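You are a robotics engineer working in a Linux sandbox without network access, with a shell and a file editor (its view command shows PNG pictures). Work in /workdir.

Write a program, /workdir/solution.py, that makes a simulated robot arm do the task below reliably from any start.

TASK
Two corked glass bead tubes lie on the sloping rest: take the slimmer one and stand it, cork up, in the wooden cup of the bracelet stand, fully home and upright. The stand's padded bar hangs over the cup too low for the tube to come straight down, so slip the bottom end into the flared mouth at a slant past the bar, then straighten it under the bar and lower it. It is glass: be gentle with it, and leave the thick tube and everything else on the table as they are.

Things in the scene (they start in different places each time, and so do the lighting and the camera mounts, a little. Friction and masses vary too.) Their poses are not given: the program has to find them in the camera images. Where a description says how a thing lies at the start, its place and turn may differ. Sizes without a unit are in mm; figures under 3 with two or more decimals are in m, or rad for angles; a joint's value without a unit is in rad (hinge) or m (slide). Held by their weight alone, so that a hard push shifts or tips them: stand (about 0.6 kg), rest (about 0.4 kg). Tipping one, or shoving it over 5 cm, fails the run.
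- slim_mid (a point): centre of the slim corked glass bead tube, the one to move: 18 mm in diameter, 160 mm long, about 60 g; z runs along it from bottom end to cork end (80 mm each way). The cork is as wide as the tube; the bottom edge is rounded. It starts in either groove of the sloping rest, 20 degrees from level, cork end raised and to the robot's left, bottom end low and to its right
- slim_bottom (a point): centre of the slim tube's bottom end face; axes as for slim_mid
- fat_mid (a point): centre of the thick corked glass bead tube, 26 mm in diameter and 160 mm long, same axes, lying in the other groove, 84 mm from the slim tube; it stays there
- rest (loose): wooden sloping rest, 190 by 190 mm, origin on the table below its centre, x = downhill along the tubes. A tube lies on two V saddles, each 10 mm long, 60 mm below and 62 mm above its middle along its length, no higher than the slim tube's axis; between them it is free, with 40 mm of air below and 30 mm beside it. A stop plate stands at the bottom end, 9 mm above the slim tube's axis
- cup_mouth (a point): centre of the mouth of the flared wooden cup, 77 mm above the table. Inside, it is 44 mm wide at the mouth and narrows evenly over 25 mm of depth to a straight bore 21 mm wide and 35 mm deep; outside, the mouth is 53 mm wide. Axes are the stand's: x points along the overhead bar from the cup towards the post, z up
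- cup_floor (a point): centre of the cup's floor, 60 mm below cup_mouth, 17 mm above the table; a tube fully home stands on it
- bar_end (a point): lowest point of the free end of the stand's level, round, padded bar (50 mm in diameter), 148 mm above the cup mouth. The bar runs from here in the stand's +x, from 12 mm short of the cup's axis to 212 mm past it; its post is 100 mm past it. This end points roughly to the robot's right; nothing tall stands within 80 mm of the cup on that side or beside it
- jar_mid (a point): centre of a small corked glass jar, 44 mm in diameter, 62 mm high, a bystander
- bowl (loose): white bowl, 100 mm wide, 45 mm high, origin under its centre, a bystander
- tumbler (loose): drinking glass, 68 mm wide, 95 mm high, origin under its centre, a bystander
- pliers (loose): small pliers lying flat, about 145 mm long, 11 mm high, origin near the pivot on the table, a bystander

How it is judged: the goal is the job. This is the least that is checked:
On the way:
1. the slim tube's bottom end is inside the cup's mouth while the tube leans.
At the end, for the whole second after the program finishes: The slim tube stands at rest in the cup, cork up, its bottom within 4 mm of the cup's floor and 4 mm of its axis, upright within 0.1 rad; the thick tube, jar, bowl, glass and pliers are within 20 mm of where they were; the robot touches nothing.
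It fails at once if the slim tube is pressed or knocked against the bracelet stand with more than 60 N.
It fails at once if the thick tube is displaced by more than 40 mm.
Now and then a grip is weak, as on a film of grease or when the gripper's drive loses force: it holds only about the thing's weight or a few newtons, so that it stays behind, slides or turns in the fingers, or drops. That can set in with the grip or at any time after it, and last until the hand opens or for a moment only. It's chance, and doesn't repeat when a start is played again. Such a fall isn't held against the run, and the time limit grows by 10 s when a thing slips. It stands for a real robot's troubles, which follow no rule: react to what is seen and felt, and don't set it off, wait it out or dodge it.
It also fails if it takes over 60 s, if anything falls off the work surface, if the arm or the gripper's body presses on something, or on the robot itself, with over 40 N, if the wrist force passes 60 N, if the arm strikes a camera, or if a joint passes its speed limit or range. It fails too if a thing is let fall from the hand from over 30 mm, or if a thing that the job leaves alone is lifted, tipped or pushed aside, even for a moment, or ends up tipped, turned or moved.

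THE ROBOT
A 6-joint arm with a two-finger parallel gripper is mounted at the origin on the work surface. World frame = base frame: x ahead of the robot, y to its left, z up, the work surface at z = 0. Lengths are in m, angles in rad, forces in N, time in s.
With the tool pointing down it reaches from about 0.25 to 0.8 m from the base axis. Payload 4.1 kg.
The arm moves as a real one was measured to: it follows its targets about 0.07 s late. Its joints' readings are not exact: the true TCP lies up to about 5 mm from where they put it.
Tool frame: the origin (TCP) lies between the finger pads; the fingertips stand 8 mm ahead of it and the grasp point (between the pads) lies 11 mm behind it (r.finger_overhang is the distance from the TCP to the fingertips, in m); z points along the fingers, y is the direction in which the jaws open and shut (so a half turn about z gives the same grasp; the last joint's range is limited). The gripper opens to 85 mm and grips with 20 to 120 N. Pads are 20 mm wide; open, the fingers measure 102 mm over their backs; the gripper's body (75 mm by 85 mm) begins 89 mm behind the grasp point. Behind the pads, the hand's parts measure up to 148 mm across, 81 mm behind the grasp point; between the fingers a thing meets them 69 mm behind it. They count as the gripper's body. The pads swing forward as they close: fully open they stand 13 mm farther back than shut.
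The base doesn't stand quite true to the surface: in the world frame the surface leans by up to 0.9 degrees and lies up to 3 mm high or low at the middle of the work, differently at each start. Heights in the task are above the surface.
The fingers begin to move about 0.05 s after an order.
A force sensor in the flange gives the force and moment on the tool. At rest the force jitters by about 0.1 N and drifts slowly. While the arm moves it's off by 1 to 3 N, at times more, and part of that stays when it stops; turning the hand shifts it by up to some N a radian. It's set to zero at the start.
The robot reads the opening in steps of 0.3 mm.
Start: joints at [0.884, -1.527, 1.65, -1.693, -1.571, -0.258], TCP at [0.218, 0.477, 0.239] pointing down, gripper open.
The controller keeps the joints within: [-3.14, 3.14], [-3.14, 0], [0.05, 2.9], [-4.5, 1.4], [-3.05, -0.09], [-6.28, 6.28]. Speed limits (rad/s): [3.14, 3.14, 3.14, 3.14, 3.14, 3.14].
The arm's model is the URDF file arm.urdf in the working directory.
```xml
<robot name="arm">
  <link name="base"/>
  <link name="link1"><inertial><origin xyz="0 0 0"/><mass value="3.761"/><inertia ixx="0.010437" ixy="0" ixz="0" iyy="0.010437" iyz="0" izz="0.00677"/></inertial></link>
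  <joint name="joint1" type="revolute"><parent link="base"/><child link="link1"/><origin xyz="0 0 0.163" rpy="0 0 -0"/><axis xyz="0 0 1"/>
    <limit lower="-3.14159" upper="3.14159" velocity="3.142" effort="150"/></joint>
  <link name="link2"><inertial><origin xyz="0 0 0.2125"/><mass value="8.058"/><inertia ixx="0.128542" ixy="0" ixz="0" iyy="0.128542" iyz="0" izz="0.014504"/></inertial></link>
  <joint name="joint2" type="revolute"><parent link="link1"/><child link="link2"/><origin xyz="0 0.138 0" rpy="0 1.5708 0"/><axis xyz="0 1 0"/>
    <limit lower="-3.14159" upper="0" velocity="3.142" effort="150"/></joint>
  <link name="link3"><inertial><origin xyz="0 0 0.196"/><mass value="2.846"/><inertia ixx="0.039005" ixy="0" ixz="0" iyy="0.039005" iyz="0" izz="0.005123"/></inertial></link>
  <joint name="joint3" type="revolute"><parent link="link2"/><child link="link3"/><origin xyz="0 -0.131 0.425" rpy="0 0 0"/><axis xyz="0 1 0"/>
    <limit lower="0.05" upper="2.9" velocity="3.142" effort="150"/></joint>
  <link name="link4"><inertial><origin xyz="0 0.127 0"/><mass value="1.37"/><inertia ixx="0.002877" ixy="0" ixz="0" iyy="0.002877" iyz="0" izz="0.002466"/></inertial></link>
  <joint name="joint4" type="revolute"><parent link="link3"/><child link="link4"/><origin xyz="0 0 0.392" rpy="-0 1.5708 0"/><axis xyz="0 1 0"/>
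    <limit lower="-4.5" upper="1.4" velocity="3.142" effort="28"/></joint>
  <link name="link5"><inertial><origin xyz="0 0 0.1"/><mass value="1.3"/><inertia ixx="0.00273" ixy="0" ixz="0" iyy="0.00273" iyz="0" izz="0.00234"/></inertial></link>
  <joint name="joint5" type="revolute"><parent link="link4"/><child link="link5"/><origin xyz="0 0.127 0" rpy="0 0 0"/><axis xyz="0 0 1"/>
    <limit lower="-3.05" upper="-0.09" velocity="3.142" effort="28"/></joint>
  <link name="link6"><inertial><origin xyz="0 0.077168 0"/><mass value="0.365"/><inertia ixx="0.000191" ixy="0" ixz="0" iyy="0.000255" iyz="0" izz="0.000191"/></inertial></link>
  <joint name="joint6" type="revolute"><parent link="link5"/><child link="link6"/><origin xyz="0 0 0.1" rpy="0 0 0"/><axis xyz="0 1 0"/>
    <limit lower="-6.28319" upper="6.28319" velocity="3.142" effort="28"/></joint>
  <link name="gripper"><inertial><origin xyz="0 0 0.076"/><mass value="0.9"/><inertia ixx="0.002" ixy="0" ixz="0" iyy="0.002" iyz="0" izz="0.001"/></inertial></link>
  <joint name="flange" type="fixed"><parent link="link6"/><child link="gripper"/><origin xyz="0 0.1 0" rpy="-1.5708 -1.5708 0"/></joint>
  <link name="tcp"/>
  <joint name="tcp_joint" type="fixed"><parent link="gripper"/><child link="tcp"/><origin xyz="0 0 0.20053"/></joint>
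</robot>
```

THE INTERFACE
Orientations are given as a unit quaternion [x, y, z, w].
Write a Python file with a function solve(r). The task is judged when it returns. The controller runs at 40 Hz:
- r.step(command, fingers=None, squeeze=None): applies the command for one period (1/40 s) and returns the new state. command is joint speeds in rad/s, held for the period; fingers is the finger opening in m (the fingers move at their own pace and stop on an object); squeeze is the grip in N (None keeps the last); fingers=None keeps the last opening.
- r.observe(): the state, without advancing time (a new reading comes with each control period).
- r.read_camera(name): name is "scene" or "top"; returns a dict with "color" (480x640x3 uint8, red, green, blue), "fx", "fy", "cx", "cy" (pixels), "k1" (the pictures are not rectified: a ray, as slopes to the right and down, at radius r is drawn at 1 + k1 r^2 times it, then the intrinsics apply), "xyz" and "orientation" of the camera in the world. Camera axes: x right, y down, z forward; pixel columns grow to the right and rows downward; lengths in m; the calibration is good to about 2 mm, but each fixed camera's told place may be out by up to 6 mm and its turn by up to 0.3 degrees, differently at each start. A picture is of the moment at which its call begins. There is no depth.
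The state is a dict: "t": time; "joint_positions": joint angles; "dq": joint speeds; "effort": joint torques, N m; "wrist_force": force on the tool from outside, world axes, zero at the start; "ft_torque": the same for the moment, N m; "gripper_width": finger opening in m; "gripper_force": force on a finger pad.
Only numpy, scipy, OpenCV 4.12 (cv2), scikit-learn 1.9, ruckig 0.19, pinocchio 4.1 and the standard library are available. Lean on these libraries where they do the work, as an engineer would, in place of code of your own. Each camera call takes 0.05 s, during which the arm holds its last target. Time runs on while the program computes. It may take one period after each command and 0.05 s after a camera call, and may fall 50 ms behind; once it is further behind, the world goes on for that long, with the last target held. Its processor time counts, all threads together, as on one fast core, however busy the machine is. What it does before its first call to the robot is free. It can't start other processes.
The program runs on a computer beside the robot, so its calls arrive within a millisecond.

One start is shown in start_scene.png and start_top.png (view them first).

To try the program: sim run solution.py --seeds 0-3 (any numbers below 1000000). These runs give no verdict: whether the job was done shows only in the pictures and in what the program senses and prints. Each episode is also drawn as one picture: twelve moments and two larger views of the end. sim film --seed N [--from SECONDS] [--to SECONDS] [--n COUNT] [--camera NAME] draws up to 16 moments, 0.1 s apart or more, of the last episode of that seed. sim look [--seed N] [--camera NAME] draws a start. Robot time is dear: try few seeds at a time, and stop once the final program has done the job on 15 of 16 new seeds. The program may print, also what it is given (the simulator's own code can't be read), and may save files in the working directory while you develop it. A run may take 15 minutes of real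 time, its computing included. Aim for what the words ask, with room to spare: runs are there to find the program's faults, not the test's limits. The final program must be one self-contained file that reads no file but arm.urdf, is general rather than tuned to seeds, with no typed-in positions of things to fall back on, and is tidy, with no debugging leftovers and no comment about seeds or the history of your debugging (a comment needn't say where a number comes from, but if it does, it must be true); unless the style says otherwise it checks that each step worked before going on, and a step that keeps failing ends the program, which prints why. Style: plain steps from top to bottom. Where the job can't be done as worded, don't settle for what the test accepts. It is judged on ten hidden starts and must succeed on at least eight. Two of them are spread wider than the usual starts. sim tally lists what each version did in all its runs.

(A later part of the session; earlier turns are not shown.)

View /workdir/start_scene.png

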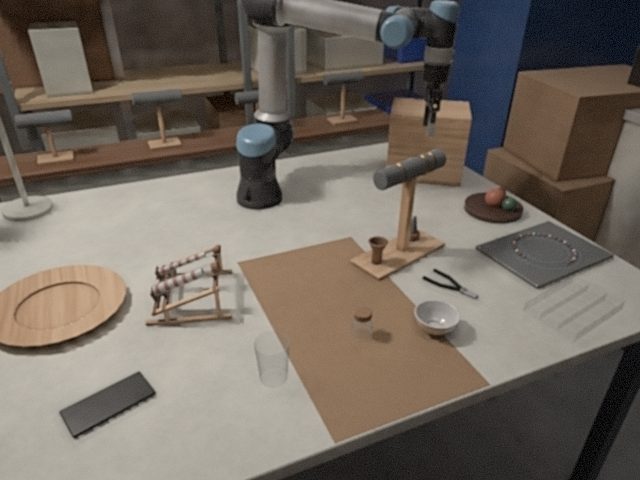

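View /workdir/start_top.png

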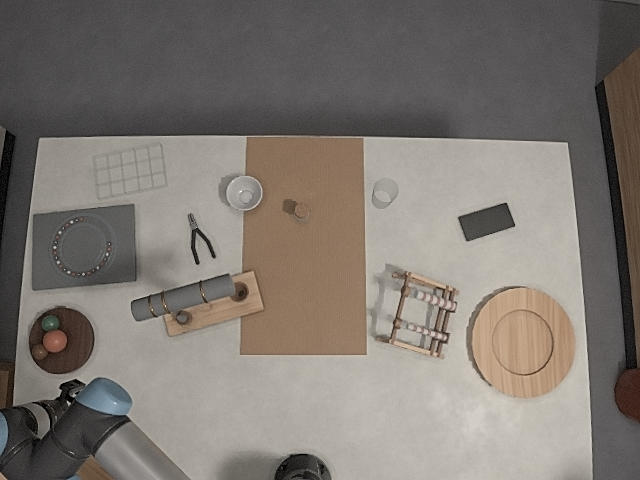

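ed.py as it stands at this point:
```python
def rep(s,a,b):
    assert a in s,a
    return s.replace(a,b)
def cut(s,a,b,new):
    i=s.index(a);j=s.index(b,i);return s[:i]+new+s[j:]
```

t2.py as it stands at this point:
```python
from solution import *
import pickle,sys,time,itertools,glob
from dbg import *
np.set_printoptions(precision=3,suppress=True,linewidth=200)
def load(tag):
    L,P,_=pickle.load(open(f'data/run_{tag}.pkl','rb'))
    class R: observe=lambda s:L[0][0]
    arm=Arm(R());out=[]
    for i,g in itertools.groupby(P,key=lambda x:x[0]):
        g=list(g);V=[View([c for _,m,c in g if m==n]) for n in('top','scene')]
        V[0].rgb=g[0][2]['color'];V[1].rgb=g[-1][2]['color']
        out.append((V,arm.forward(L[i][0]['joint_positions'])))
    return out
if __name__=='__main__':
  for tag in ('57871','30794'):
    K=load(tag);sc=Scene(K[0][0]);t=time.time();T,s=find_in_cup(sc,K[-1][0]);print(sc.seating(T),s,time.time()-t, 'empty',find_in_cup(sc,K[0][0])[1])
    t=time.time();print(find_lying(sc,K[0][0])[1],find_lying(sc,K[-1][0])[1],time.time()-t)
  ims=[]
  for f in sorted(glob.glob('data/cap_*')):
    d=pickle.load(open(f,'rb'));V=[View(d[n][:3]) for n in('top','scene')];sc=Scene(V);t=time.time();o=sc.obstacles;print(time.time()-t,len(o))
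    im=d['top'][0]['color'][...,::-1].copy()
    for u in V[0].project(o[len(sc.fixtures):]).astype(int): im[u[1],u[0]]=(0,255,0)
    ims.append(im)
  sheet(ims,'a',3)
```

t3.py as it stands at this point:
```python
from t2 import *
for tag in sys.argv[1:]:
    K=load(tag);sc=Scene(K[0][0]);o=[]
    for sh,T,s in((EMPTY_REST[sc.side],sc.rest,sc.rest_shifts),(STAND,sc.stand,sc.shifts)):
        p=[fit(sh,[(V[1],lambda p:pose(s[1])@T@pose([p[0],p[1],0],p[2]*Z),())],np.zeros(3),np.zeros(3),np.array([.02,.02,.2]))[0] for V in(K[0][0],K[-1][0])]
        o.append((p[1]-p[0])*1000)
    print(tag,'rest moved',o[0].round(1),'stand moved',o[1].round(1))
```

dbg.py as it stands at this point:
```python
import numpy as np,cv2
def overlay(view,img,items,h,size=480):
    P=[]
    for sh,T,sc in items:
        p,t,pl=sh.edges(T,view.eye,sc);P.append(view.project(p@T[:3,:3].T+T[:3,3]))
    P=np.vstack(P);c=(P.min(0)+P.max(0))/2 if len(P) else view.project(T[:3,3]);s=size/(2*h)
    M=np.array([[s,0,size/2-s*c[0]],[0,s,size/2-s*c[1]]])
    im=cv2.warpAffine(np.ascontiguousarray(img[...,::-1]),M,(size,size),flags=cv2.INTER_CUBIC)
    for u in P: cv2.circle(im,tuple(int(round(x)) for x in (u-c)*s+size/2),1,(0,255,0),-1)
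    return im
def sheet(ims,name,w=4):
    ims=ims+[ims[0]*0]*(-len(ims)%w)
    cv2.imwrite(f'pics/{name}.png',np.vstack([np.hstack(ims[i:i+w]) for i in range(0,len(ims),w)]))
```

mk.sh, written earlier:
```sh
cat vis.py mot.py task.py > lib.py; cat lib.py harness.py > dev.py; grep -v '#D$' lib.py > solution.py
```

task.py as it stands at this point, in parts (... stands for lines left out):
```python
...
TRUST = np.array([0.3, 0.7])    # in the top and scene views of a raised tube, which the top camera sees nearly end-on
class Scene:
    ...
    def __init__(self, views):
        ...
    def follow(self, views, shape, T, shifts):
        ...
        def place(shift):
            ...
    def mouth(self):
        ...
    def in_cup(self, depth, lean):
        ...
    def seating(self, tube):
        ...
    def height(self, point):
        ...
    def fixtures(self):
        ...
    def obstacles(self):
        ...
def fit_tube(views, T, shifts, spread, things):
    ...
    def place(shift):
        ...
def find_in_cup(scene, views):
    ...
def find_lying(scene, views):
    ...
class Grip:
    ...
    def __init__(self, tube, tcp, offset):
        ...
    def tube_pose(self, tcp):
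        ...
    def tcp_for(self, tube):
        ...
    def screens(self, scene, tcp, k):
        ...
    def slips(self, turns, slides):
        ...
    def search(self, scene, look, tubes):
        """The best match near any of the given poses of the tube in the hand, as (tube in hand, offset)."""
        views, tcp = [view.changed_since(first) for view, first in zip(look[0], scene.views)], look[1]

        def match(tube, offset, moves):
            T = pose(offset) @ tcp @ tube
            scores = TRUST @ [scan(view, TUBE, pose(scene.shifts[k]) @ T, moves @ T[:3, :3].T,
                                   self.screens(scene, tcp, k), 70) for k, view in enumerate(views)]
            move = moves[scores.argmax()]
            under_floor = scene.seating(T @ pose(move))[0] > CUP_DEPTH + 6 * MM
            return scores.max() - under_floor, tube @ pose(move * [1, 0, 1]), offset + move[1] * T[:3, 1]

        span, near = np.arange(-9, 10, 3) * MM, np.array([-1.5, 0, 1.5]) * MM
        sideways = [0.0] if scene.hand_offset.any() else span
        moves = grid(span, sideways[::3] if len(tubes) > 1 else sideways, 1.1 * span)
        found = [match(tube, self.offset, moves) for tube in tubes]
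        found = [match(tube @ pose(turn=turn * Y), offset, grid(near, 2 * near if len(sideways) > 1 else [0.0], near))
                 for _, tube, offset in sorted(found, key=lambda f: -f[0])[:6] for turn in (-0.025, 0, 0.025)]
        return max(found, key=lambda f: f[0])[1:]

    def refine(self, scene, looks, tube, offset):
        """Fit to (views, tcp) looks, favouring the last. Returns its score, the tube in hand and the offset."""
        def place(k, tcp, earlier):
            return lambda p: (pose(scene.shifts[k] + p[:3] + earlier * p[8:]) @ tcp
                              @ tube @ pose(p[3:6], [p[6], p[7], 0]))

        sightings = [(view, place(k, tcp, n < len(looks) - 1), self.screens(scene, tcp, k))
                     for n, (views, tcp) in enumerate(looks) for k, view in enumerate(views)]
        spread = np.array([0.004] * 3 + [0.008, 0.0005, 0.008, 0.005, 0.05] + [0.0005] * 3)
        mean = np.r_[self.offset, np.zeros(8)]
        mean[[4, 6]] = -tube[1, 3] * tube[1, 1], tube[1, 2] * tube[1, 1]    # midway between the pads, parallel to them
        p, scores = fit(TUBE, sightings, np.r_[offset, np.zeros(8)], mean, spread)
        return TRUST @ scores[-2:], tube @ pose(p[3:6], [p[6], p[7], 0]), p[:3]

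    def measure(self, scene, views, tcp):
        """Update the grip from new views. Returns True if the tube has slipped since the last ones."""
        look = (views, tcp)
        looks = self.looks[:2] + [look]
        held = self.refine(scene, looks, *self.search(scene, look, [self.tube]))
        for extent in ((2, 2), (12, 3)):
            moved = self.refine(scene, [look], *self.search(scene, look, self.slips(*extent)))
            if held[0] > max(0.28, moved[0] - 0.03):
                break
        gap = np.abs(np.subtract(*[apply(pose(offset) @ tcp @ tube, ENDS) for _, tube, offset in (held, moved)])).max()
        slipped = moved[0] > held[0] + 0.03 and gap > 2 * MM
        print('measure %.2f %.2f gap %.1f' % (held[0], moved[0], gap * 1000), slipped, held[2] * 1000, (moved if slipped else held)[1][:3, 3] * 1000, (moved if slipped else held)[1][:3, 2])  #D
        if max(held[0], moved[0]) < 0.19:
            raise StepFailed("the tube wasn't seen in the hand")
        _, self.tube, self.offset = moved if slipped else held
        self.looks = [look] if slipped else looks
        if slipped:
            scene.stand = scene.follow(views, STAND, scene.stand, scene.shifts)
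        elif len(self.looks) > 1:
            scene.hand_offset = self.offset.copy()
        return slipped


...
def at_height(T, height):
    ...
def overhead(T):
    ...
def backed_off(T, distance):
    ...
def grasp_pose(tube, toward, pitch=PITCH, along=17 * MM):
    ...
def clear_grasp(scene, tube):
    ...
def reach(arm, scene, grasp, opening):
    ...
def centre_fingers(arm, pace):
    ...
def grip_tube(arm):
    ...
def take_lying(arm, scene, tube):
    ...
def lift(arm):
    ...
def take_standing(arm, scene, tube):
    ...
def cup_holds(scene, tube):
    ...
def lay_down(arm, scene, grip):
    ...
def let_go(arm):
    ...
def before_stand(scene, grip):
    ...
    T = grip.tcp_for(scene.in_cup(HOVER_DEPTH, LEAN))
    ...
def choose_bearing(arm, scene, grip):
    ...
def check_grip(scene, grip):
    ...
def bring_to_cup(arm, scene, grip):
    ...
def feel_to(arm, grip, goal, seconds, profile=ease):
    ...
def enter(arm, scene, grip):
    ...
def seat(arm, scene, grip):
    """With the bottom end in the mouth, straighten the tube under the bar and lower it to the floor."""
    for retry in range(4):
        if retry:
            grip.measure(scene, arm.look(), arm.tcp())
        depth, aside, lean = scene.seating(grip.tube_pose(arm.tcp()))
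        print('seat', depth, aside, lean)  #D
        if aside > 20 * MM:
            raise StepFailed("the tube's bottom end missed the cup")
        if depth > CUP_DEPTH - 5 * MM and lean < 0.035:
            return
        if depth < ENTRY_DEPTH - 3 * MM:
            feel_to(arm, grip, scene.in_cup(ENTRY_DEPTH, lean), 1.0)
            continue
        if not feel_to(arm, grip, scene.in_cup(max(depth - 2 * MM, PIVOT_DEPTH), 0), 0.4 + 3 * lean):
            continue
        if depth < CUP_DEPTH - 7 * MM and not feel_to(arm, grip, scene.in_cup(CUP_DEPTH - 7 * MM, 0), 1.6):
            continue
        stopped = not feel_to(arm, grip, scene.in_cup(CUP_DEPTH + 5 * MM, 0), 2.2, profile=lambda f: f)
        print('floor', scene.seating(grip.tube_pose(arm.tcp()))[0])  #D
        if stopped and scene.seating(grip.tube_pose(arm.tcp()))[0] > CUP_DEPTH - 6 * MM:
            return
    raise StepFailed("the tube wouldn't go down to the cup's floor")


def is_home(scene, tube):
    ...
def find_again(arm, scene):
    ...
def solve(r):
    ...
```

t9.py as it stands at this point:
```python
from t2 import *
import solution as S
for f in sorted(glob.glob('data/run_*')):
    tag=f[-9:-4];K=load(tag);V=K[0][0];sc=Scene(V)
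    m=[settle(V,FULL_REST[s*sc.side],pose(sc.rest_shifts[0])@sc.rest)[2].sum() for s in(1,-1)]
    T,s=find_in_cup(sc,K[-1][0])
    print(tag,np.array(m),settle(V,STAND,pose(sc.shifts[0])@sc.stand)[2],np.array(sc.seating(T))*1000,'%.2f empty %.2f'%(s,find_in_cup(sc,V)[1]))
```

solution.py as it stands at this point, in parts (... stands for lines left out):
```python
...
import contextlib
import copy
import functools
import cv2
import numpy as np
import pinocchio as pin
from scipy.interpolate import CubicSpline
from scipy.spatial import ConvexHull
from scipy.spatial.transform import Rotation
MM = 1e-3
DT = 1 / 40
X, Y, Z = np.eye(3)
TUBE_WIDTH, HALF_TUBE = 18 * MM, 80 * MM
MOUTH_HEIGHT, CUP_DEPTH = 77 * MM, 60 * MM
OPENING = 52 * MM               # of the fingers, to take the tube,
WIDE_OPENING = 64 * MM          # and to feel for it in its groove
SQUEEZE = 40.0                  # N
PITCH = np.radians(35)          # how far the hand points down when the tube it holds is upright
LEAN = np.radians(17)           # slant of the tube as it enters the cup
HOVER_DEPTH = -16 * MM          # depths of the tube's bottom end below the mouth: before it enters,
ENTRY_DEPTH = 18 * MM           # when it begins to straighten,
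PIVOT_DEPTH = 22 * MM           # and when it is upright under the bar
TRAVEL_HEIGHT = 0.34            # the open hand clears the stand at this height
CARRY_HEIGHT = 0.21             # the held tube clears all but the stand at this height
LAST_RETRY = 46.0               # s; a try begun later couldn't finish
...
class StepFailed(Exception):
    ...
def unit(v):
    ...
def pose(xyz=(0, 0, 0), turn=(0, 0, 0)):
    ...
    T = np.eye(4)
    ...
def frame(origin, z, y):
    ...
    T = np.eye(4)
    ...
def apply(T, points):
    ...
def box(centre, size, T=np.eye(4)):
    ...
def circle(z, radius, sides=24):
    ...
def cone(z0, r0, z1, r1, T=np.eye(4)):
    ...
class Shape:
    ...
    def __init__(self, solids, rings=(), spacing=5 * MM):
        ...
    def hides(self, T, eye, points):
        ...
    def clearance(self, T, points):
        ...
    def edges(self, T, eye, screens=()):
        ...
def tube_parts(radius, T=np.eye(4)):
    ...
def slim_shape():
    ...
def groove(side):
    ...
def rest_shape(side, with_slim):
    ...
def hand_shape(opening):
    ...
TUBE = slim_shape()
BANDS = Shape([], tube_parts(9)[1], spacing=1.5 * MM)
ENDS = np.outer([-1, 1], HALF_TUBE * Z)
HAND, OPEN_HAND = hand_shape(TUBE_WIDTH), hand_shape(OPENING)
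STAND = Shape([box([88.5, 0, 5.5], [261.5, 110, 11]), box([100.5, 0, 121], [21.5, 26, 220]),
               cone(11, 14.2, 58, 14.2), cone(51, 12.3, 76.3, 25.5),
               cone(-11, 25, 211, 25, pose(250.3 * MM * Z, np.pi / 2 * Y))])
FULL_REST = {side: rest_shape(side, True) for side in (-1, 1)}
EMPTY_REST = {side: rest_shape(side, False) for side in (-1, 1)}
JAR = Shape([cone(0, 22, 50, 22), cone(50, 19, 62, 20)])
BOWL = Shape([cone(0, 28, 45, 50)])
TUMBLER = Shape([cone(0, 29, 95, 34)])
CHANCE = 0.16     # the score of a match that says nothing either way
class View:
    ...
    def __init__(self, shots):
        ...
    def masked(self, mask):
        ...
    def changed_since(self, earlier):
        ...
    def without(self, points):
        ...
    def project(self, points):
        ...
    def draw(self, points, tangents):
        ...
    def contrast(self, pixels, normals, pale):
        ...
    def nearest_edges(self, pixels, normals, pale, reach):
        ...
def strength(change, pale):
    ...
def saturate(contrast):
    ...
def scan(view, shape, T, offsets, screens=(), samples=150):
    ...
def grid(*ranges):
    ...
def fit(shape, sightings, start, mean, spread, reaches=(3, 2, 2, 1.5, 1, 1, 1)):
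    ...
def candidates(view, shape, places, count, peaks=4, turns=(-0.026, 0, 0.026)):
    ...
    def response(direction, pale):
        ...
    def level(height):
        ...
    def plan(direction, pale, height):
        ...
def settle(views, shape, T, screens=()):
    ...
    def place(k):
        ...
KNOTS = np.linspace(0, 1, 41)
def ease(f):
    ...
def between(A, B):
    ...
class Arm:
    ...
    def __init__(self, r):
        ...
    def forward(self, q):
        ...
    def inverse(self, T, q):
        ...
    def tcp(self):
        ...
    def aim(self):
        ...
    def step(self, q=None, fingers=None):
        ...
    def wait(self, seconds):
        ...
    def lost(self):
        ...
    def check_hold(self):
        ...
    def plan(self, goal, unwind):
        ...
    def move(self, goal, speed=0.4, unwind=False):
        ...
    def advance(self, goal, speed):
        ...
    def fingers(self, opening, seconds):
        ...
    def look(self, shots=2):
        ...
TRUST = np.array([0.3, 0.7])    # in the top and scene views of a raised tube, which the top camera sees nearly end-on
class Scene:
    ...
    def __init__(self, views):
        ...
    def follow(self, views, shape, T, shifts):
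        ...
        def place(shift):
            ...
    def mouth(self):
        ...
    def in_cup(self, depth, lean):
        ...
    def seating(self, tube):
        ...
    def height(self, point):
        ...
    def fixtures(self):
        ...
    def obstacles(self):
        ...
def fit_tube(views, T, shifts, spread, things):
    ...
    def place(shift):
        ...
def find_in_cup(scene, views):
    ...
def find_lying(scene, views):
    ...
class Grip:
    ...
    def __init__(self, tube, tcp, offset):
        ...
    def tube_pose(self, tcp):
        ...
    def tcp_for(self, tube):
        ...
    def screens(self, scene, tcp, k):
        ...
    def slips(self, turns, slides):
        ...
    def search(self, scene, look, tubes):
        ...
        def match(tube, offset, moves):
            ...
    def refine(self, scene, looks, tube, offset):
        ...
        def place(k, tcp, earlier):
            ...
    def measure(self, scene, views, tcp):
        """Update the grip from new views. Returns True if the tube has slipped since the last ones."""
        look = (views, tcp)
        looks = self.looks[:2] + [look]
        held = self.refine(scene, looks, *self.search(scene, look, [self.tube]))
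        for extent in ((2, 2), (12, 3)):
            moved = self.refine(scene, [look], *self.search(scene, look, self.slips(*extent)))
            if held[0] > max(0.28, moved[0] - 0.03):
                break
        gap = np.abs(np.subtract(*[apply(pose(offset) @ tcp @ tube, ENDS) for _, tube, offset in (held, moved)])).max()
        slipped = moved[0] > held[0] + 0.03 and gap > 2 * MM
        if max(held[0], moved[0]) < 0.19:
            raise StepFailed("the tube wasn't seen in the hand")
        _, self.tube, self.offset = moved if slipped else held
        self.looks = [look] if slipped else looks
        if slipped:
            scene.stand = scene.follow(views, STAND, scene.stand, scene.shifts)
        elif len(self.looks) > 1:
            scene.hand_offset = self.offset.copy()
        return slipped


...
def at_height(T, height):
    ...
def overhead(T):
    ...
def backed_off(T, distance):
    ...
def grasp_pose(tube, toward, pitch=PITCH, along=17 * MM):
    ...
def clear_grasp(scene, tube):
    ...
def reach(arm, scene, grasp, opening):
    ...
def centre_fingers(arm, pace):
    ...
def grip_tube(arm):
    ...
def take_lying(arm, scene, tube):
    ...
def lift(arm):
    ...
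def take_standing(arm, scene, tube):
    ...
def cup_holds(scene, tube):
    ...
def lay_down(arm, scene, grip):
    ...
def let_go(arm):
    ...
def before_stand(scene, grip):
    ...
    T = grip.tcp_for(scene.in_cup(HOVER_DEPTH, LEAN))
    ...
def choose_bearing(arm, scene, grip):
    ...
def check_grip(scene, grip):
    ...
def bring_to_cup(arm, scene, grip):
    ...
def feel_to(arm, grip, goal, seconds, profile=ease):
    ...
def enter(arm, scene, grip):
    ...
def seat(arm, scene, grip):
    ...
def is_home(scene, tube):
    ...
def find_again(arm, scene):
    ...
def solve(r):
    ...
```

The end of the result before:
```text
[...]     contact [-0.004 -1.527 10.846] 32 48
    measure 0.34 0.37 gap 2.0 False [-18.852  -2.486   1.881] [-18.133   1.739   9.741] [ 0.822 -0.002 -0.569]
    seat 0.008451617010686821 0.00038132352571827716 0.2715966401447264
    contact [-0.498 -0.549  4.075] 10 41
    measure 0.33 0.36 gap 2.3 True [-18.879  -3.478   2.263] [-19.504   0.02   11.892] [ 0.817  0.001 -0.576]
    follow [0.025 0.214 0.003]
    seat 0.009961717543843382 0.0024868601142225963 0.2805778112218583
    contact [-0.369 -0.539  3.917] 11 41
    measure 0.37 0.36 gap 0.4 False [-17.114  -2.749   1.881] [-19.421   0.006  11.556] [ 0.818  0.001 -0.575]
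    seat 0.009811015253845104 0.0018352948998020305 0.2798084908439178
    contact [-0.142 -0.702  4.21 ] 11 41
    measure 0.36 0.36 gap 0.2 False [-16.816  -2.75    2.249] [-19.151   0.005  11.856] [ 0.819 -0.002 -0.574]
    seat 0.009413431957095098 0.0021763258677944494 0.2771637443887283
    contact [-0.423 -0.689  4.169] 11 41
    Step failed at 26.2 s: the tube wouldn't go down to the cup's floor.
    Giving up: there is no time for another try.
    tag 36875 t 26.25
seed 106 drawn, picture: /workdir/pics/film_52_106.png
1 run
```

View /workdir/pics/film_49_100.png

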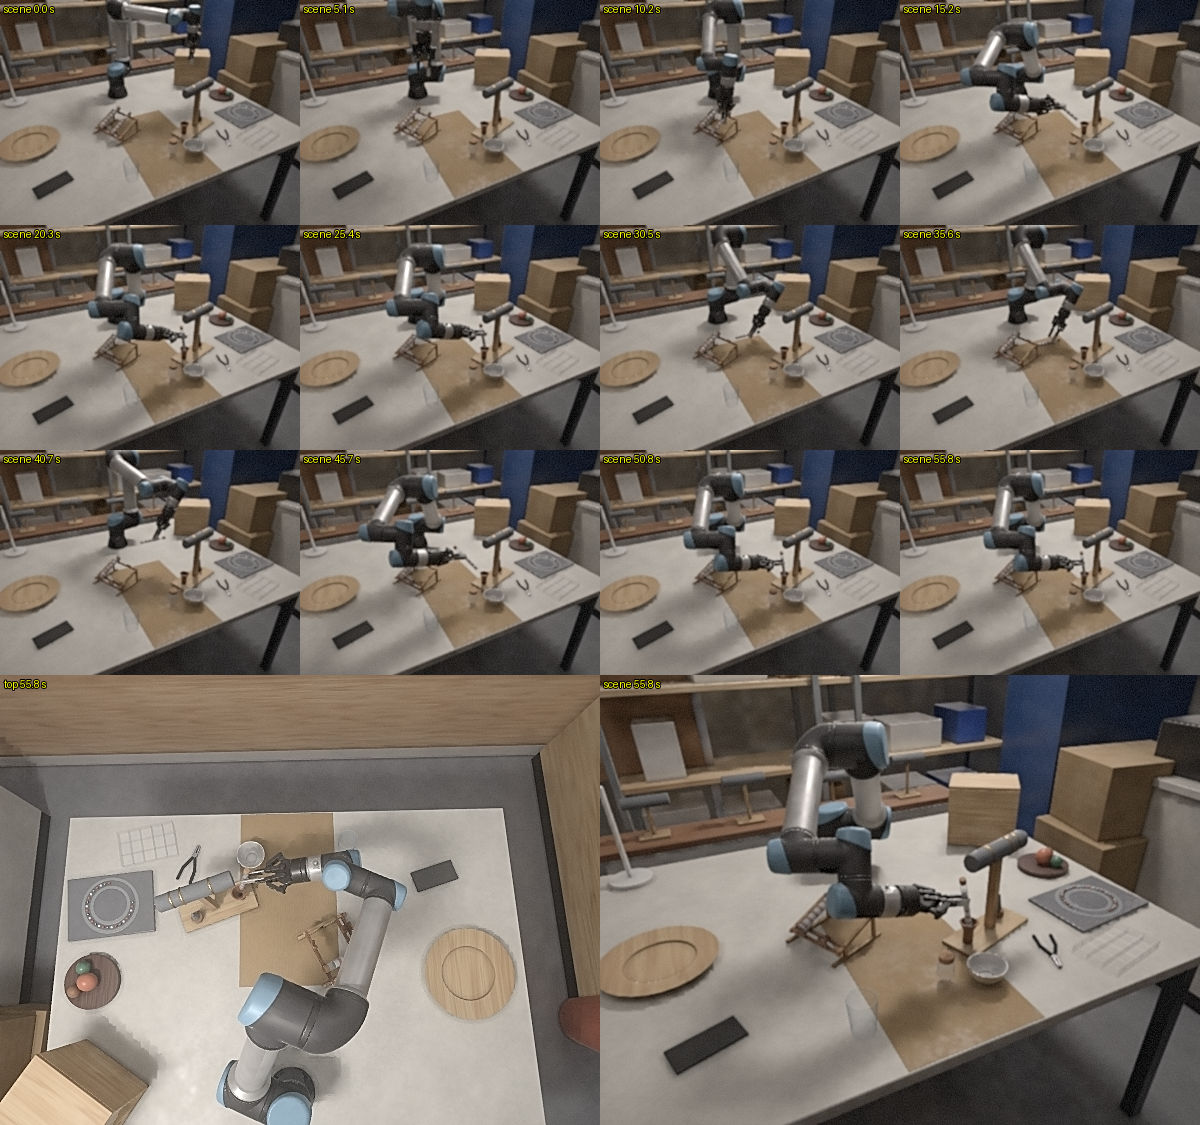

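```bash
cd /workdir; python3 - <<'E'
from ed import *
s=open('task.py').read()
s=rep(s,"    def refine(self",'''    def split(self, scene, look):
        """Share the first look's reading between the grip and the offset so that it fits a second, unrolled look."""
        views, tcp = [view.changed_since(first) for view, first in zip(look[0], scene.views)], look[1]
        shares, was = np.arange(-12, 12.1, 0.5) * MM, self.looks[0][1][:3, 0]
        scores = TRUST @ [scan(view, TUBE, pose(scene.shifts[k]) @ self.tube_pose(tcp),
                               np.outer(shares, was - tcp[:3, 0]), self.screens(scene, tcp, k), 300)
                          for k, view in enumerate(views)]
        share = shares[(scores - 300 * shares ** 2).argmax()]
        return pose(-share * X) @ self.tube, self.offset + share * was

    def refine(self''')
s=rep(s,"        held = self.refine(scene, looks, *self.search(scene, look, [self.tube]))\n",'''        if not self.looks:
            start = self.search(scene, look, [self.tube])
        elif len(self.looks) == 1 and not scene.hand_offset.any():
            start = self.split(scene, look)
        else:
            start = (self.tube, self.offset)
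        held = self.refine(scene, looks, *start)
''')
s=rep(s,"sideways = [0.0] if scene.hand_offset.any() else span","sideways = [0.0] if self.looks or scene.hand_offset.any() else span")
s=rep(s,'''    raise StepFailed("the tube wouldn't go down''','''    scene.hand_offset = np.zeros(3)     # it may be what is wrong, so have it measured afresh
    raise StepFailed("the tube wouldn't go down''')
open('task.py','w').write(s)
E
sh mk.sh; cat > t11.py <<'E'
from t2 import *
fs=sorted(glob.glob('data/run_*'))[int(sys.argv[1])::4]
for f in fs:
    tag=f[-9:-4]
    if tag in('57871','30794','80676','02219'): continue
    K=load(tag);sc=Scene(K[0][0]);tube=sc.rest@groove(sc.side);L=pickle.load(open(f,'rb'))[0]
    class R: observe=lambda s:L[0][0]
    g=Arm(R()).forward(next(q for s,q in L if s['gripper_force']>20));G=Grip(tube,g,np.zeros(3));o=''
    for look in K[1:5]:
        rs=[];ref=G.refine
        G.refine=lambda *a:(rs.append(Grip.refine(G,*a)),rs[-1])[1]
        sl=G.measure(sc,*look);o+='| %.2f %.2f %s %s %.1f'%(rs[0][0],rs[-1][0],'SLIP' if sl else '',(G.offset*1000).round(1),G.tube[2,3]*1000)
    print(tag,o)
E
export OMP_NUM_THREADS=1; for i in 0 1 2 3; do python3 t11.py $i > o$i & done; wait; cat o0 o1 o2 o3
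```

View /workdir/pics/film_49_105.png

```text
01397 | 0.34 0.34  [-5.8 -3.2 -0.1] 2.5| 0.35 0.34  [-2.7 -2.6  1.6] 1.4| 0.40 0.38  [-2.7 -2.6  1.6] 1.6| 0.40 0.39  [-2.3 -2.5  1.7] 1.6
09947 | 0.39 0.39  [-8.1  0.3  0.4] -5.9| 0.42 0.42  [-9.2  0.3  1.1] -5.9| 0.38 0.39  [-8.6 -0.   1.6] -7.1| 0.42 0.42  [-9.  -0.6  1.2] -5.8
38287 | 0.38 0.38  [-5.3  2.2  0.3] -3.1| 0.40 0.40  [-3.2  2.4  0.9] -3.9| 0.41 0.40  [-3.5  2.2  0.4] -3.8| 0.11 0.35 SLIP [-3.1  1.7  0.6] 28.9
50848 | 0.33 0.33  [ 0.5 -0.8 -0.9] -9.5| 0.41 0.41  [ 1.7 -0.5  0.1] -10.2| 0.35 0.36  [ 1.9 -0.3  0.7] -10.3| 0.33 0.33  [ 1.9 -0.2  0.4] -10.5
72341 | 0.33 0.33  [-2.9 -1.8 -2.3] 2.2| 0.38 0.37  [-2.1 -1.5 -1.3] 1.2| 0.32 0.32  [-2.1 -1.3 -1.3] 1.1| 0.33 0.33  [-2.4 -0.7 -1.3] 1.0
13522 | 0.41 0.41  [-1.9  1.3  4.1] -6.8| 0.42 0.41  [1.3 1.5 4.2] -6.3| 0.40 0.40  [1.2 1.1 4.2] -7.0| 0.44 0.45  [1.7 0.3 4.1] -6.2
32034 | 0.32 0.32  [-4.3 -0.1 -0.5] -2.9| 0.32 0.29  [-0.4  0.3 -0.2] -3.5| 0.35 0.35  [-0.9  0.1 -0. ] -3.9| 0.35 0.35  [-0.8 -0.  -0.1] -3.4
42927 | 0.37 0.37  [0.1 0.  0.9] 2.4| 0.37 0.38  [1.9 0.6 1.7] 2.3| 0.42 0.41  [1.8 0.7 1.3] 2.2| 0.39 0.40  [2.7 1.  1.6] 1.5
55353 | 0.39 0.39  [-6.3 -3.1  0.5] -1.8| 0.40 0.41  [-0.2 -2.6  1.1] -2.6| 0.39 0.41  [ 0.1 -2.4  1. ] -2.9| 0.42 0.43  [ 0.1 -2.4  0.8] -3.4
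73655 | 0.40 0.40  [-7.8  5.3  2.7] -12.6| 0.43 0.43  [-9.2  5.   2.8] -13.3| 0.25 0.40 SLIP [-9.   4.9  2.7] -12.1| 0.40 0.40  [-8.4  4.8  2.8] -12.4
88083 | 0.38 0.38  [-4.8 -0.5  2.3] -7.7| 0.41 0.35  [0.1 0.4 2.5] -7.6| 0.40 0.40  [0.1 0.2 2.3] -7.8| 0.41 0.41  [0.3 0.2 2.4] -7.5
03666 | 0.28 0.37 SLIP [-9.6  0.2 -2. ] 3.9| 0.42 0.41  [-7.4 -0.4 -1.3] 4.0| 0.41 0.40  [-7.4 -1.6 -1.1] 5.5| 0.41 0.40  [-7.1 -2.8 -0.4] 6.8
18397 | 0.33 0.33  [-4.3 -0.7 -2.7] 7.9| 0.40 0.38  [-1.1  0.4 -1.7] 6.3| 0.38 0.38  [-1.9  0.9 -1.6] 5.6| 0.38 0.36  [-1.2  1.3 -1.9] 5.3
34392 | 0.41 0.41  [-3.2 -0.4 -1.8] -5.6| 0.43 0.43  [-2.1 -0.3 -1.5] -6.3| 0.42 0.42  [-2.  -0.3 -1.4] -6.4| 0.43 0.43  [-2.  -0.5 -1.4] -6.0
49167 | 0.39 0.39  [-2.   0.7  0.3] -1.7| 0.39 0.35  [1.3 0.9 0.5] -1.8| 0.41 0.41  [1.  0.9 0.3] -1.6| 0.40 0.40  [1.3 1.1 0.5] -1.8
76777 | 0.39 0.39  [-7.2  2.7  2.9] 0.2| 0.45 0.44  [-7.3  2.6  3.1] -0.4| 0.43 0.41  [-7.2  2.7  3.2] -0.4| 0.41 0.41  [-7.5  3.   3.2] -0.4
91871 | 0.33 0.33  [-4.  -1.5 -5.2] -6.3| 0.34 0.37  [-1.7 -1.3 -3.9] -6.7| 0.41 0.43  [-2.  -1.3 -3.2] -6.6| 0.38 0.37  [-0.8 -2.  -3.7] -6.2
04093 | 0.41 0.41  [-4.7 -2.6 -1.9] -1.2| 0.43 0.41  [-5.4 -2.9 -2.2] -2.0| 0.43 0.43  [-5.7 -2.8 -1.8] -1.9| 0.43 0.44  [-5.4 -2.5 -1.8] -2.3
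19081 | 0.39 0.39  [-6.9  0.6  0.8] 2.8| 0.43 0.43  [-2.1  1.2  2.2] 1.8| 0.39 0.38  [-3.   1.2  2.4] 1.9| 0.08 0.21 SLIP [0.1 0.5 2.8] -56.4
36875 | 0.39 0.39  [-5.3  0.1  0.3] -5.6| 0.41 0.42  [-3.2  0.2  0.4] -5.9| 0.37 0.37  [-3.   0.1  0.5] -6.4| 0.41 0.40  [-3.3 -0.3  0.1] -6.3
50451 | 0.35 0.35  [-0.2  0.1  0.5] -2.1| 0.37 0.37  [1.2 0.2 1.3] -3.1| 0.35 0.35  [1.1 0.1 1.3] -3.2| 0.34 0.34  [ 0.8 -0.2  1.3] -2.2
68736 | 0.36 0.36  [-1.6 -0.9  0.2] -0.5| 0.38 0.36  [ 3.1 -0.6  1.2] -1.1| 0.41 0.41  [ 3.2 -0.7  1.5] -1.2| 0.41 0.43  [ 3.4 -0.7  1.4] -1.0
79790 | 0.31 0.30  [-5.4  1.1 -5.1] 1.8| 0.34 0.37  [ 0.4  2.5 -3.4] 1.5| 0.35 0.37  [ 0.6  2.2 -3. ] 1.3| 0.39 0.40  [-0.7  1.7 -3.1] 2.1
94123 | 0.39 0.39  [-2.9  0.1 -1. ] -4.3| 0.43 0.41  [-4.6 -0.5 -1.2] -4.9| 0.38 0.37  [-4.5 -0.5 -0.8] -5.0| 0.37 0.36  [-5.  -0.6 -1.1] -4.5
```

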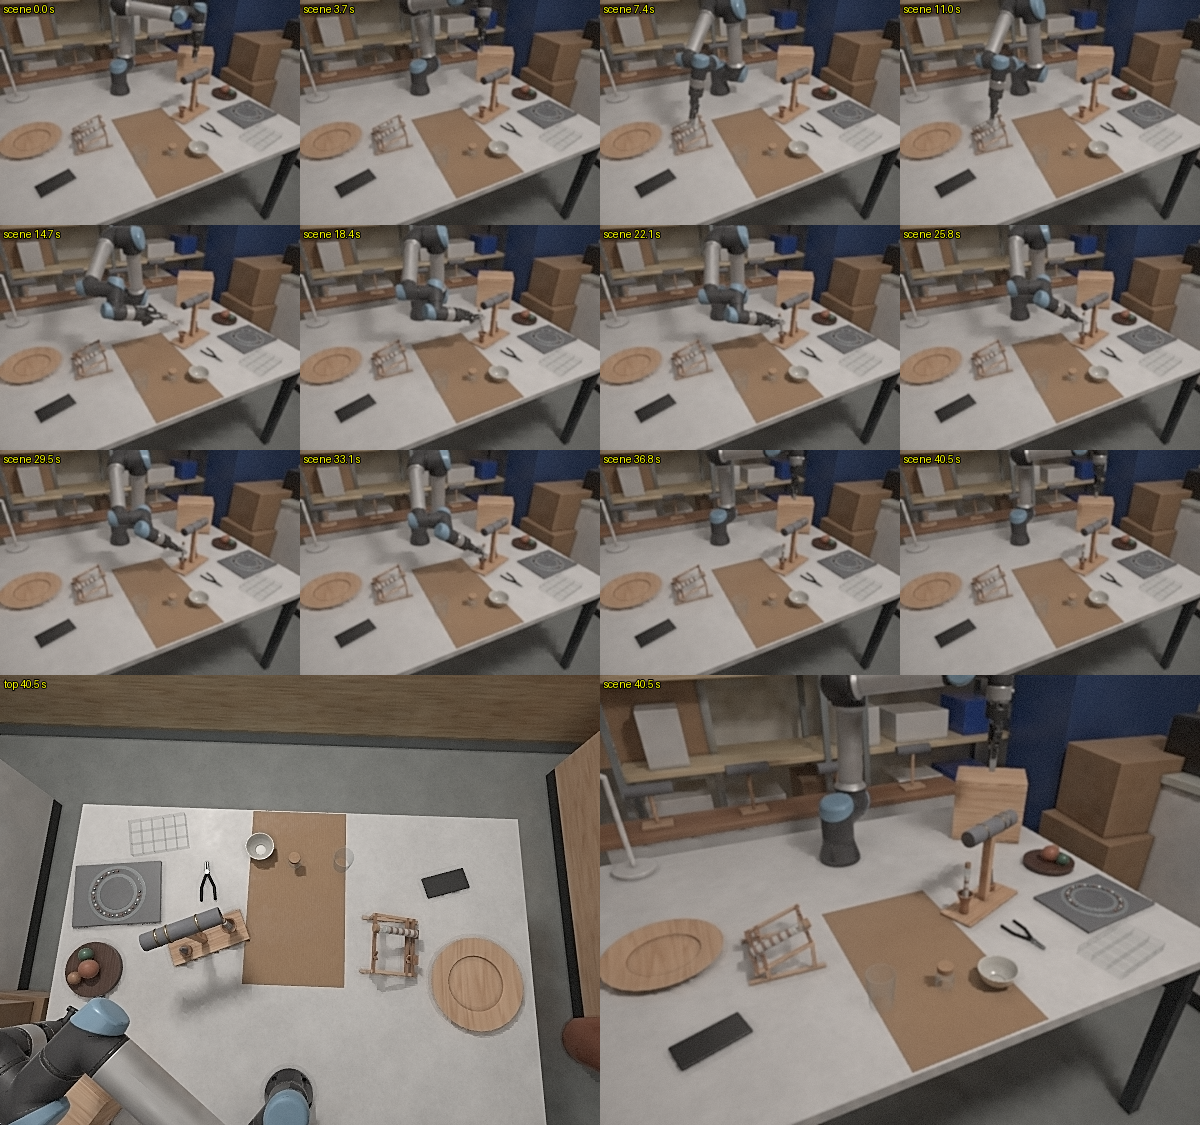

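```bash
cd /workdir; sed -i 's/moved\[0\] - 0.03)/moved[0] - 0.045)/; s/held\[0\] + 0.03 and/held[0] + 0.045 and/' task.py; sh mk.sh; for s in 100 106; do sim run dev.py --seeds $s | grep -e seed -e peaks -e contact -e floor -e home -e tube; done; python3 t3.py 55353 36875 09947 03666 01397 76777 79790 04093; sim run solution.py --seeds 200-207 | grep -v printed
```

```text
seed 100: ran (30.48 s, 3.96 s of it while the program computed)
  peaks (forces smoothed over 0.04 s; joint_speed as a share of its limit): {'wrist_N': 5.25, 'joint_speed': 0.65}
    contact [-1.026 -0.259  4.401] 71 89
    floor 0.062012544983457055
    home? 60.4 0.8 0.006
    The slim tube stands in the cup.
seed 100 drawn, picture: /workdir/pics/film_53_100.png
seed 106: ran (28.63 s, 3.03 s of it while the program computed)
  peaks (forces smoothed over 0.04 s; joint_speed as a share of its limit): {'wrist_N': 5.03, 'joint_speed': 0.65}
    contact [-0.962 -0.252  3.708] 26 89
    floor 0.05592923872728997
    home? 57.6 0.7 0.019
    The slim tube stands in the cup.
seed 106 drawn, picture: /workdir/pics/film_54_106.png
55353 rest moved [ 0.4 -1.  -5.7] stand moved [-2.1 -0.8  1.9]
36875 rest moved [ 0.2 -0.3 -3.3] stand moved [-0.1  0.4 -1.7]
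09947 rest moved [ 0.5 -1.2  1.2] stand moved [ 0.2  0.4 -1.3]
03666 rest moved [ 0.1 -0.5 -0.6] stand moved [ 0.1  0.1 -0.6]
01397 rest moved [ 0.3 -0.8 -1.4] stand moved [ 0.3  0.2 -1.1]
76777 rest moved [ 0.6 -0.9  9.1] stand moved [ 0.3  0.  -5.1]
79790 rest moved [-0.1 -0.5 -2.6] stand moved [-0.2  0.1 -1.2]
04093 rest moved [ 0.6 -1.  -2.2] stand moved [-3.2 -7.9 36.4]
seed 200: ran (28.45 s, 2.9 s of it while the program computed)
  peaks (forces smoothed over 0.04 s; joint_speed as a share of its limit): {'wrist_N': 5.67, 'joint_speed': 0.65}
    The slim tube stands in the cup.
seed 201: ran (29.22 s, 2.95 s of it while the program computed)
  peaks (forces smoothed over 0.04 s; joint_speed as a share of its limit): {'wrist_N': 4.07, 'joint_speed': 0.65}
    The slim tube stands in the cup.
seed 202: ran (28.67 s, 3.04 s of it while the program computed)
  peaks (forces smoothed over 0.04 s; joint_speed as a share of its limit): {'wrist_N': 5.59, 'joint_speed': 0.65}
    The slim tube stands in the cup.
seed 203: ran (28.76 s, 3.06 s of it while the program computed)
  peaks (forces smoothed over 0.04 s; joint_speed as a share of its limit): {'wrist_N': 4.82, 'joint_speed': 0.65}
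    The slim tube stands in the cup.
seed 204: ran (28.81 s, 2.88 s of it while the program computed)
  peaks (forces smoothed over 0.04 s; joint_speed as a share of its limit): {'wrist_N': 5.3, 'joint_speed': 0.65}
    The slim tube stands in the cup.
seed 205: ran (28.81 s, 2.98 s of it while the program computed)
  peaks (forces smoothed over 0.04 s; joint_speed as a share of its limit): {'wrist_N': 5.13, 'joint_speed': 0.65}
    The slim tube stands in the cup.
seed 206: ran (29.17 s, 2.9 s of it while the program computed)
  peaks (forces smoothed over 0.04 s; joint_speed as a share of its limit): {'wrist_N': 5.77, 'joint_speed': 0.65}
    The slim tube stands in the cup.
seed 207: ran (28.5 s, 2.98 s of it while the program computed)
  peaks (forces smoothed over 0.04 s; joint_speed as a share of its limit): {'wrist_N': 5.67, 'joint_speed': 0.65}
    The slim tube stands in the cup.
seed 200 drawn, picture: /workdir/pics/film_62_200.png
seed 201 drawn, picture: /workdir/pics/film_62_201.png
seed 202 drawn, picture: /workdir/pics/film_62_202.png
seed 203 drawn, picture: /workdir/pics/film_62_203.png
seed 204 drawn, picture: /workdir/pics/film_62_204.png
seed 205 drawn, picture: /workdir/pics/film_62_205.png
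seed 206 drawn, picture: /workdir/pics/film_62_206.png
seed 207 drawn, picture: /workdir/pics/film_62_207.png
8 run
```

```bash
cd /workdir; sim run solution.py --seeds 208-215 | grep -v -e printed -e drawn; cat dev.py > f_f.py; cat >> f_f.py <<'E'
_h=is_home;_n=[]
def is_home(*a):
    _n.append(1);return _h(*a) and len(_n)>2
E
sim run f_f.py --seeds 16 | grep -v -e room -e measure | tail -14; python3 t3.py 04093
python3 - <<'E'
import cv2,glob,numpy as np
from dbg import sheet
ims=[]
for s in range(200,216):
    im=cv2.imread(glob.glob(f'pics/film_*_{s}.png')[0])[770:1070,700:1140].copy();cv2.putText(im,str(s),(5,20),0,.7,(0,255,255),2);ims.append(im)
sheet(ims,'a')
E
sim tally | tail -12
```

View /workdir/pics/a.png

```text
seed 208: ran (28.65 s, 2.92 s of it while the program computed)
  peaks (forces smoothed over 0.04 s; joint_speed as a share of its limit): {'wrist_N': 5.69, 'joint_speed': 0.65}
    The slim tube stands in the cup.
seed 209: ran (29.12 s, 2.97 s of it while the program computed)
  peaks (forces smoothed over 0.04 s; joint_speed as a share of its limit): {'wrist_N': 3.75, 'joint_speed': 0.65}
    The slim tube stands in the cup.
seed 210: ran (29.07 s, 2.95 s of it while the program computed)
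  peaks (forces smoothed over 0.04 s; joint_speed as a share of its limit): {'wrist_N': 4.5, 'joint_speed': 0.65}
    The slim tube stands in the cup.
seed 211: ran (28.65 s, 2.98 s of it while the program computed)
  peaks (forces smoothed over 0.04 s; joint_speed as a share of its limit): {'wrist_N': 3.94, 'joint_speed': 0.65}
    The slim tube stands in the cup.
seed 212: ran (28.62 s, 3.0 s of it while the program computed)
  peaks (forces smoothed over 0.04 s; joint_speed as a share of its limit): {'wrist_N': 3.96, 'joint_speed': 0.65}
    The slim tube stands in the cup.
seed 213: ran (28.82 s, 3.04 s of it while the program computed)
  peaks (forces smoothed over 0.04 s; joint_speed as a share of its limit): {'wrist_N': 4.33, 'joint_speed': 0.65}
    The slim tube stands in the cup.
seed 214: ran (29.09 s, 3.04 s of it while the program computed)
  peaks (forces smoothed over 0.04 s; joint_speed as a share of its limit): {'wrist_N': 5.84, 'joint_speed': 0.65}
    The slim tube stands in the cup.
seed 215: ran (29.09 s, 3.02 s of it while the program computed)
  peaks (forces smoothed over 0.04 s; joint_speed as a share of its limit): {'wrist_N': 4.71, 'joint_speed': 0.65}
    The slim tube stands in the cup.
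8 run
    home? 61.2 0.3 0.012
    Step failed at 27.9 s: the tube isn't seen upright and home in the cup.
    follow [ 0.144 -0.117  0.002]
    follow [-0.595 -0.513  0.002]
    find 0.4167389133836339 0.08093733394529096 [ 0.497 -0.272  0.037] [ 0.792  0.458 -0.403] 31.7917
    home? 61.2 0.3 0.011
    width 15.1 force 39.5
    seat 0.06107858401441202 0.0003122679766577478 0.010343676762128995
    final 0.40693393336505496
    home? 60.8 0.4 0.004
    The slim tube stands in the cup.
    tag 04093 t 42.7583
seed 16 drawn, picture: /workdir/pics/film_71_16.png
1 run
04093 rest moved [ 0.6 -1.  -1.9] stand moved [-1.2 -0.8  0.8]
version 14, dev.py: 8 runs, on seeds 20-27; peak wrist force 6 N, highest fall 0 mm, largest shift of a thing to be left alone 1 mm
version 15, f_e.py: 1 runs, on seeds 14; peak wrist force 5 N, highest fall 0 mm, largest shift of a thing to be left alone 1 mm
version 16, f_f.py: 1 runs, on seeds 15; peak wrist force 3 N, highest fall 11 mm, largest shift of a thing to be left alone 1 mm
version 17, f_c.py: 1 runs, on seeds 12; peak wrist force 4 N, highest fall 8 mm, largest shift of a thing to be left alone 1 mm
version 18, f_e.py: 1 runs, on seeds 14; peak wrist force 4 N, highest fall 0 mm, largest shift of a thing to be left alone 2 mm
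version 19, f_f.py: 1 runs, on seeds 16; peak wrist force 4 N, highest fall 0 mm, largest shift of a thing to be left alone 1 mm
version 20, f_f.py: 1 runs, on seeds 16; peak wrist force 5 N, highest fall 0 mm, largest shift of a thing to be left alone 1 mm
version 21, solution.py: 8 runs, on seeds 100-107; peak wrist force 17 N, highest fall 3 mm, largest shift of a thing to be left alone 2 mm
version 22, dev1.py: 3 runs, on seeds 100,105-106; peak wrist force 17 N, highest fall 0 mm, largest shift of a thing to be left alone 1 mm
version 23, dev.py: 2 runs, on seeds 100,106; peak wrist force 5 N, highest fall 0 mm, largest shift of a thing to be left alone 1 mm
version 24, solution.py as it stands: 16 runs, on seeds 200-215; peak wrist force 6 N, highest fall 0 mm, largest shift of a thing to be left alone 2 mm
version 25, f_f.py: 1 runs, on seeds 16; peak wrist force 4 N, highest fall 0 mm, largest shift of a thing to be left alone 1 mm
```

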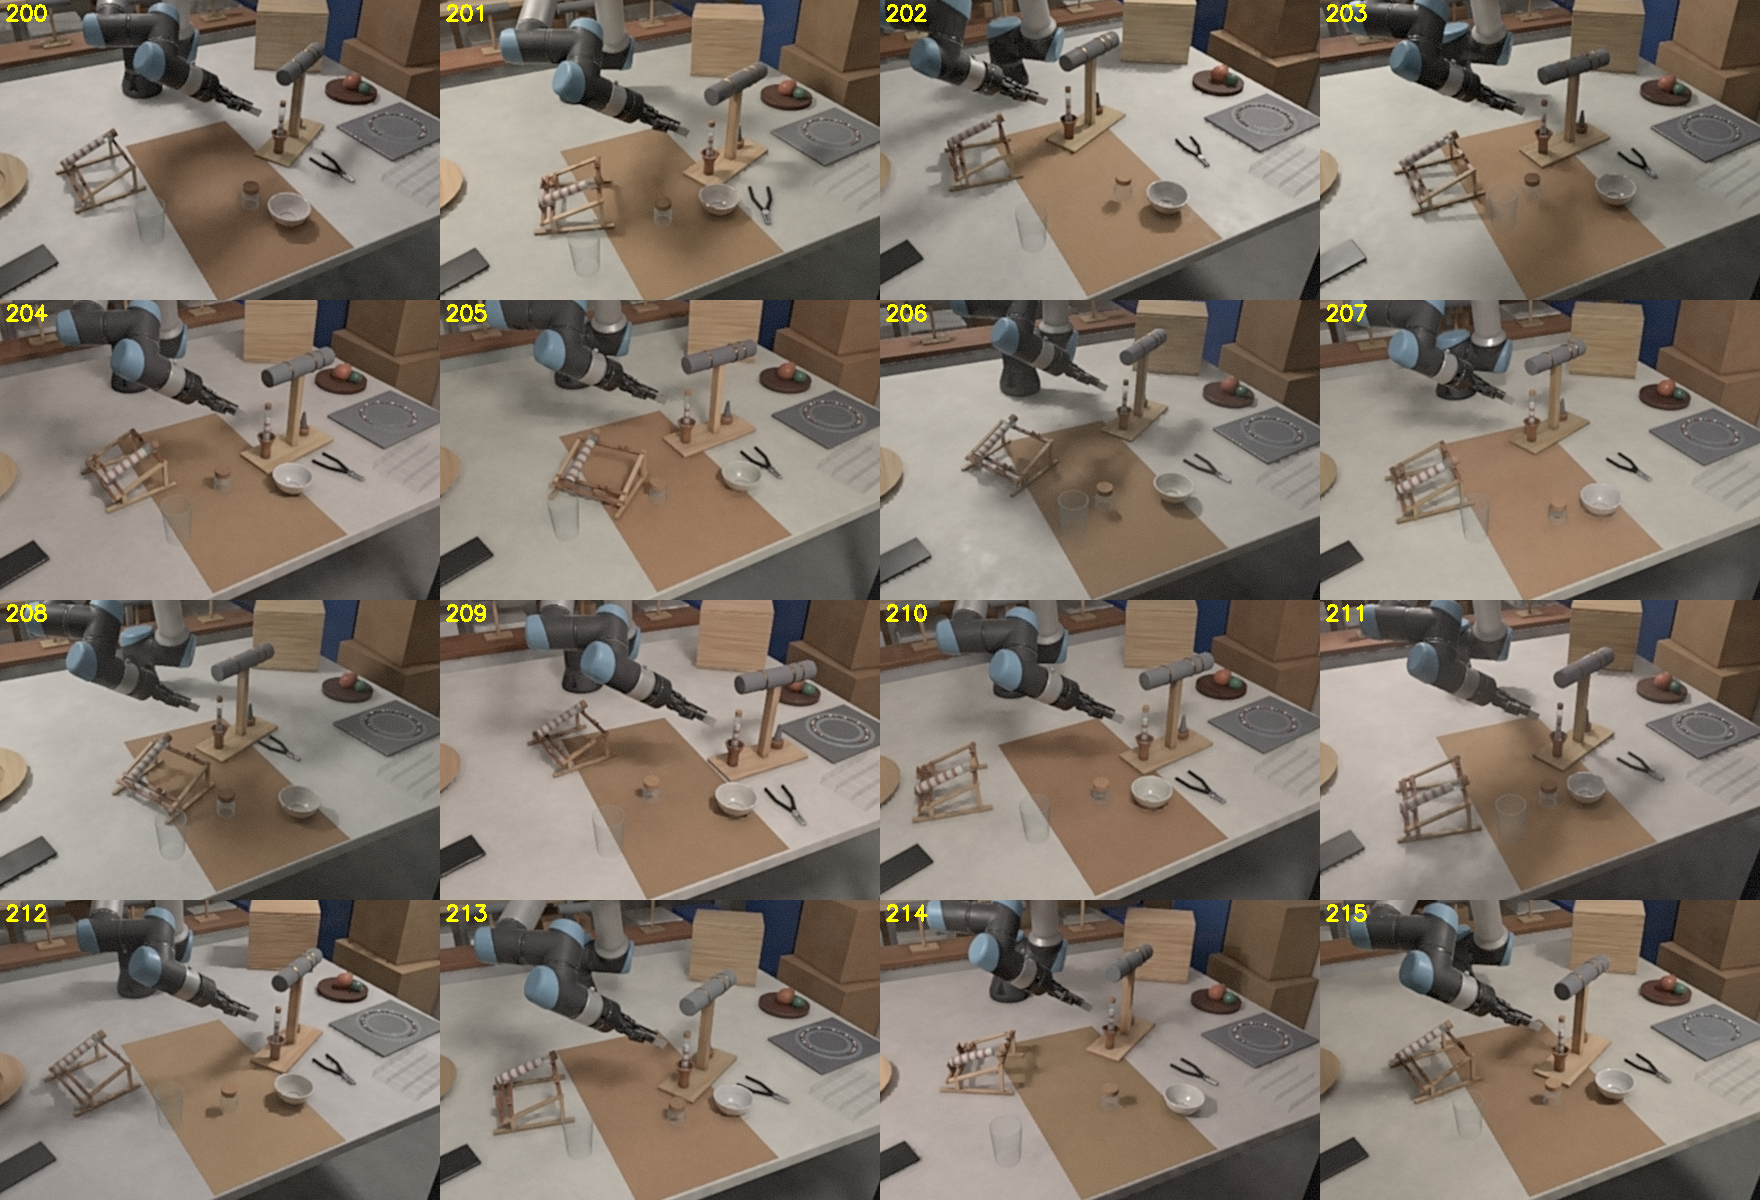

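```bash
cd /workdir; grep -n -i "seed\|#D\|dbg\|pickle\|open(" solution.py; sim tally | head -14
```

```text
versions 1-13: 27 runs
version 14, dev.py: 8 runs, on seeds 20-27; peak wrist force 6 N, highest fall 0 mm, largest shift of a thing to be left alone 1 mm
version 15, f_e.py: 1 runs, on seeds 14; peak wrist force 5 N, highest fall 0 mm, largest shift of a thing to be left alone 1 mm
version 16, f_f.py: 1 runs, on seeds 15; peak wrist force 3 N, highest fall 11 mm, largest shift of a thing to be left alone 1 mm
version 17, f_c.py: 1 runs, on seeds 12; peak wrist force 4 N, highest fall 8 mm, largest shift of a thing to be left alone 1 mm
version 18, f_e.py: 1 runs, on seeds 14; peak wrist force 4 N, highest fall 0 mm, largest shift of a thing to be left alone 2 mm
version 19, f_f.py: 1 runs, on seeds 16; peak wrist force 4 N, highest fall 0 mm, largest shift of a thing to be left alone 1 mm
version 20, f_f.py: 1 runs, on seeds 16; peak wrist force 5 N, highest fall 0 mm, largest shift of a thing to be left alone 1 mm
version 21, solution.py: 8 runs, on seeds 100-107; peak wrist force 17 N, highest fall 3 mm, largest shift of a thing to be left alone 2 mm
version 22, dev1.py: 3 runs, on seeds 100,105-106; peak wrist force 17 N, highest fall 0 mm, largest shift of a thing to be left alone 1 mm
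version 23, dev.py: 2 runs, on seeds 100,106; peak wrist force 5 N, highest fall 0 mm, largest shift of a thing to be left alone 1 mm
version 24, solution.py as it stands: 16 runs, on seeds 200-215; peak wrist force 6 N, highest fall 0 mm, largest shift of a thing to be left alone 2 mm
version 25, f_f.py: 1 runs, on seeds 16; peak wrist force 4 N, highest fall 0 mm, largest shift of a thing to be left alone 1 mm
```

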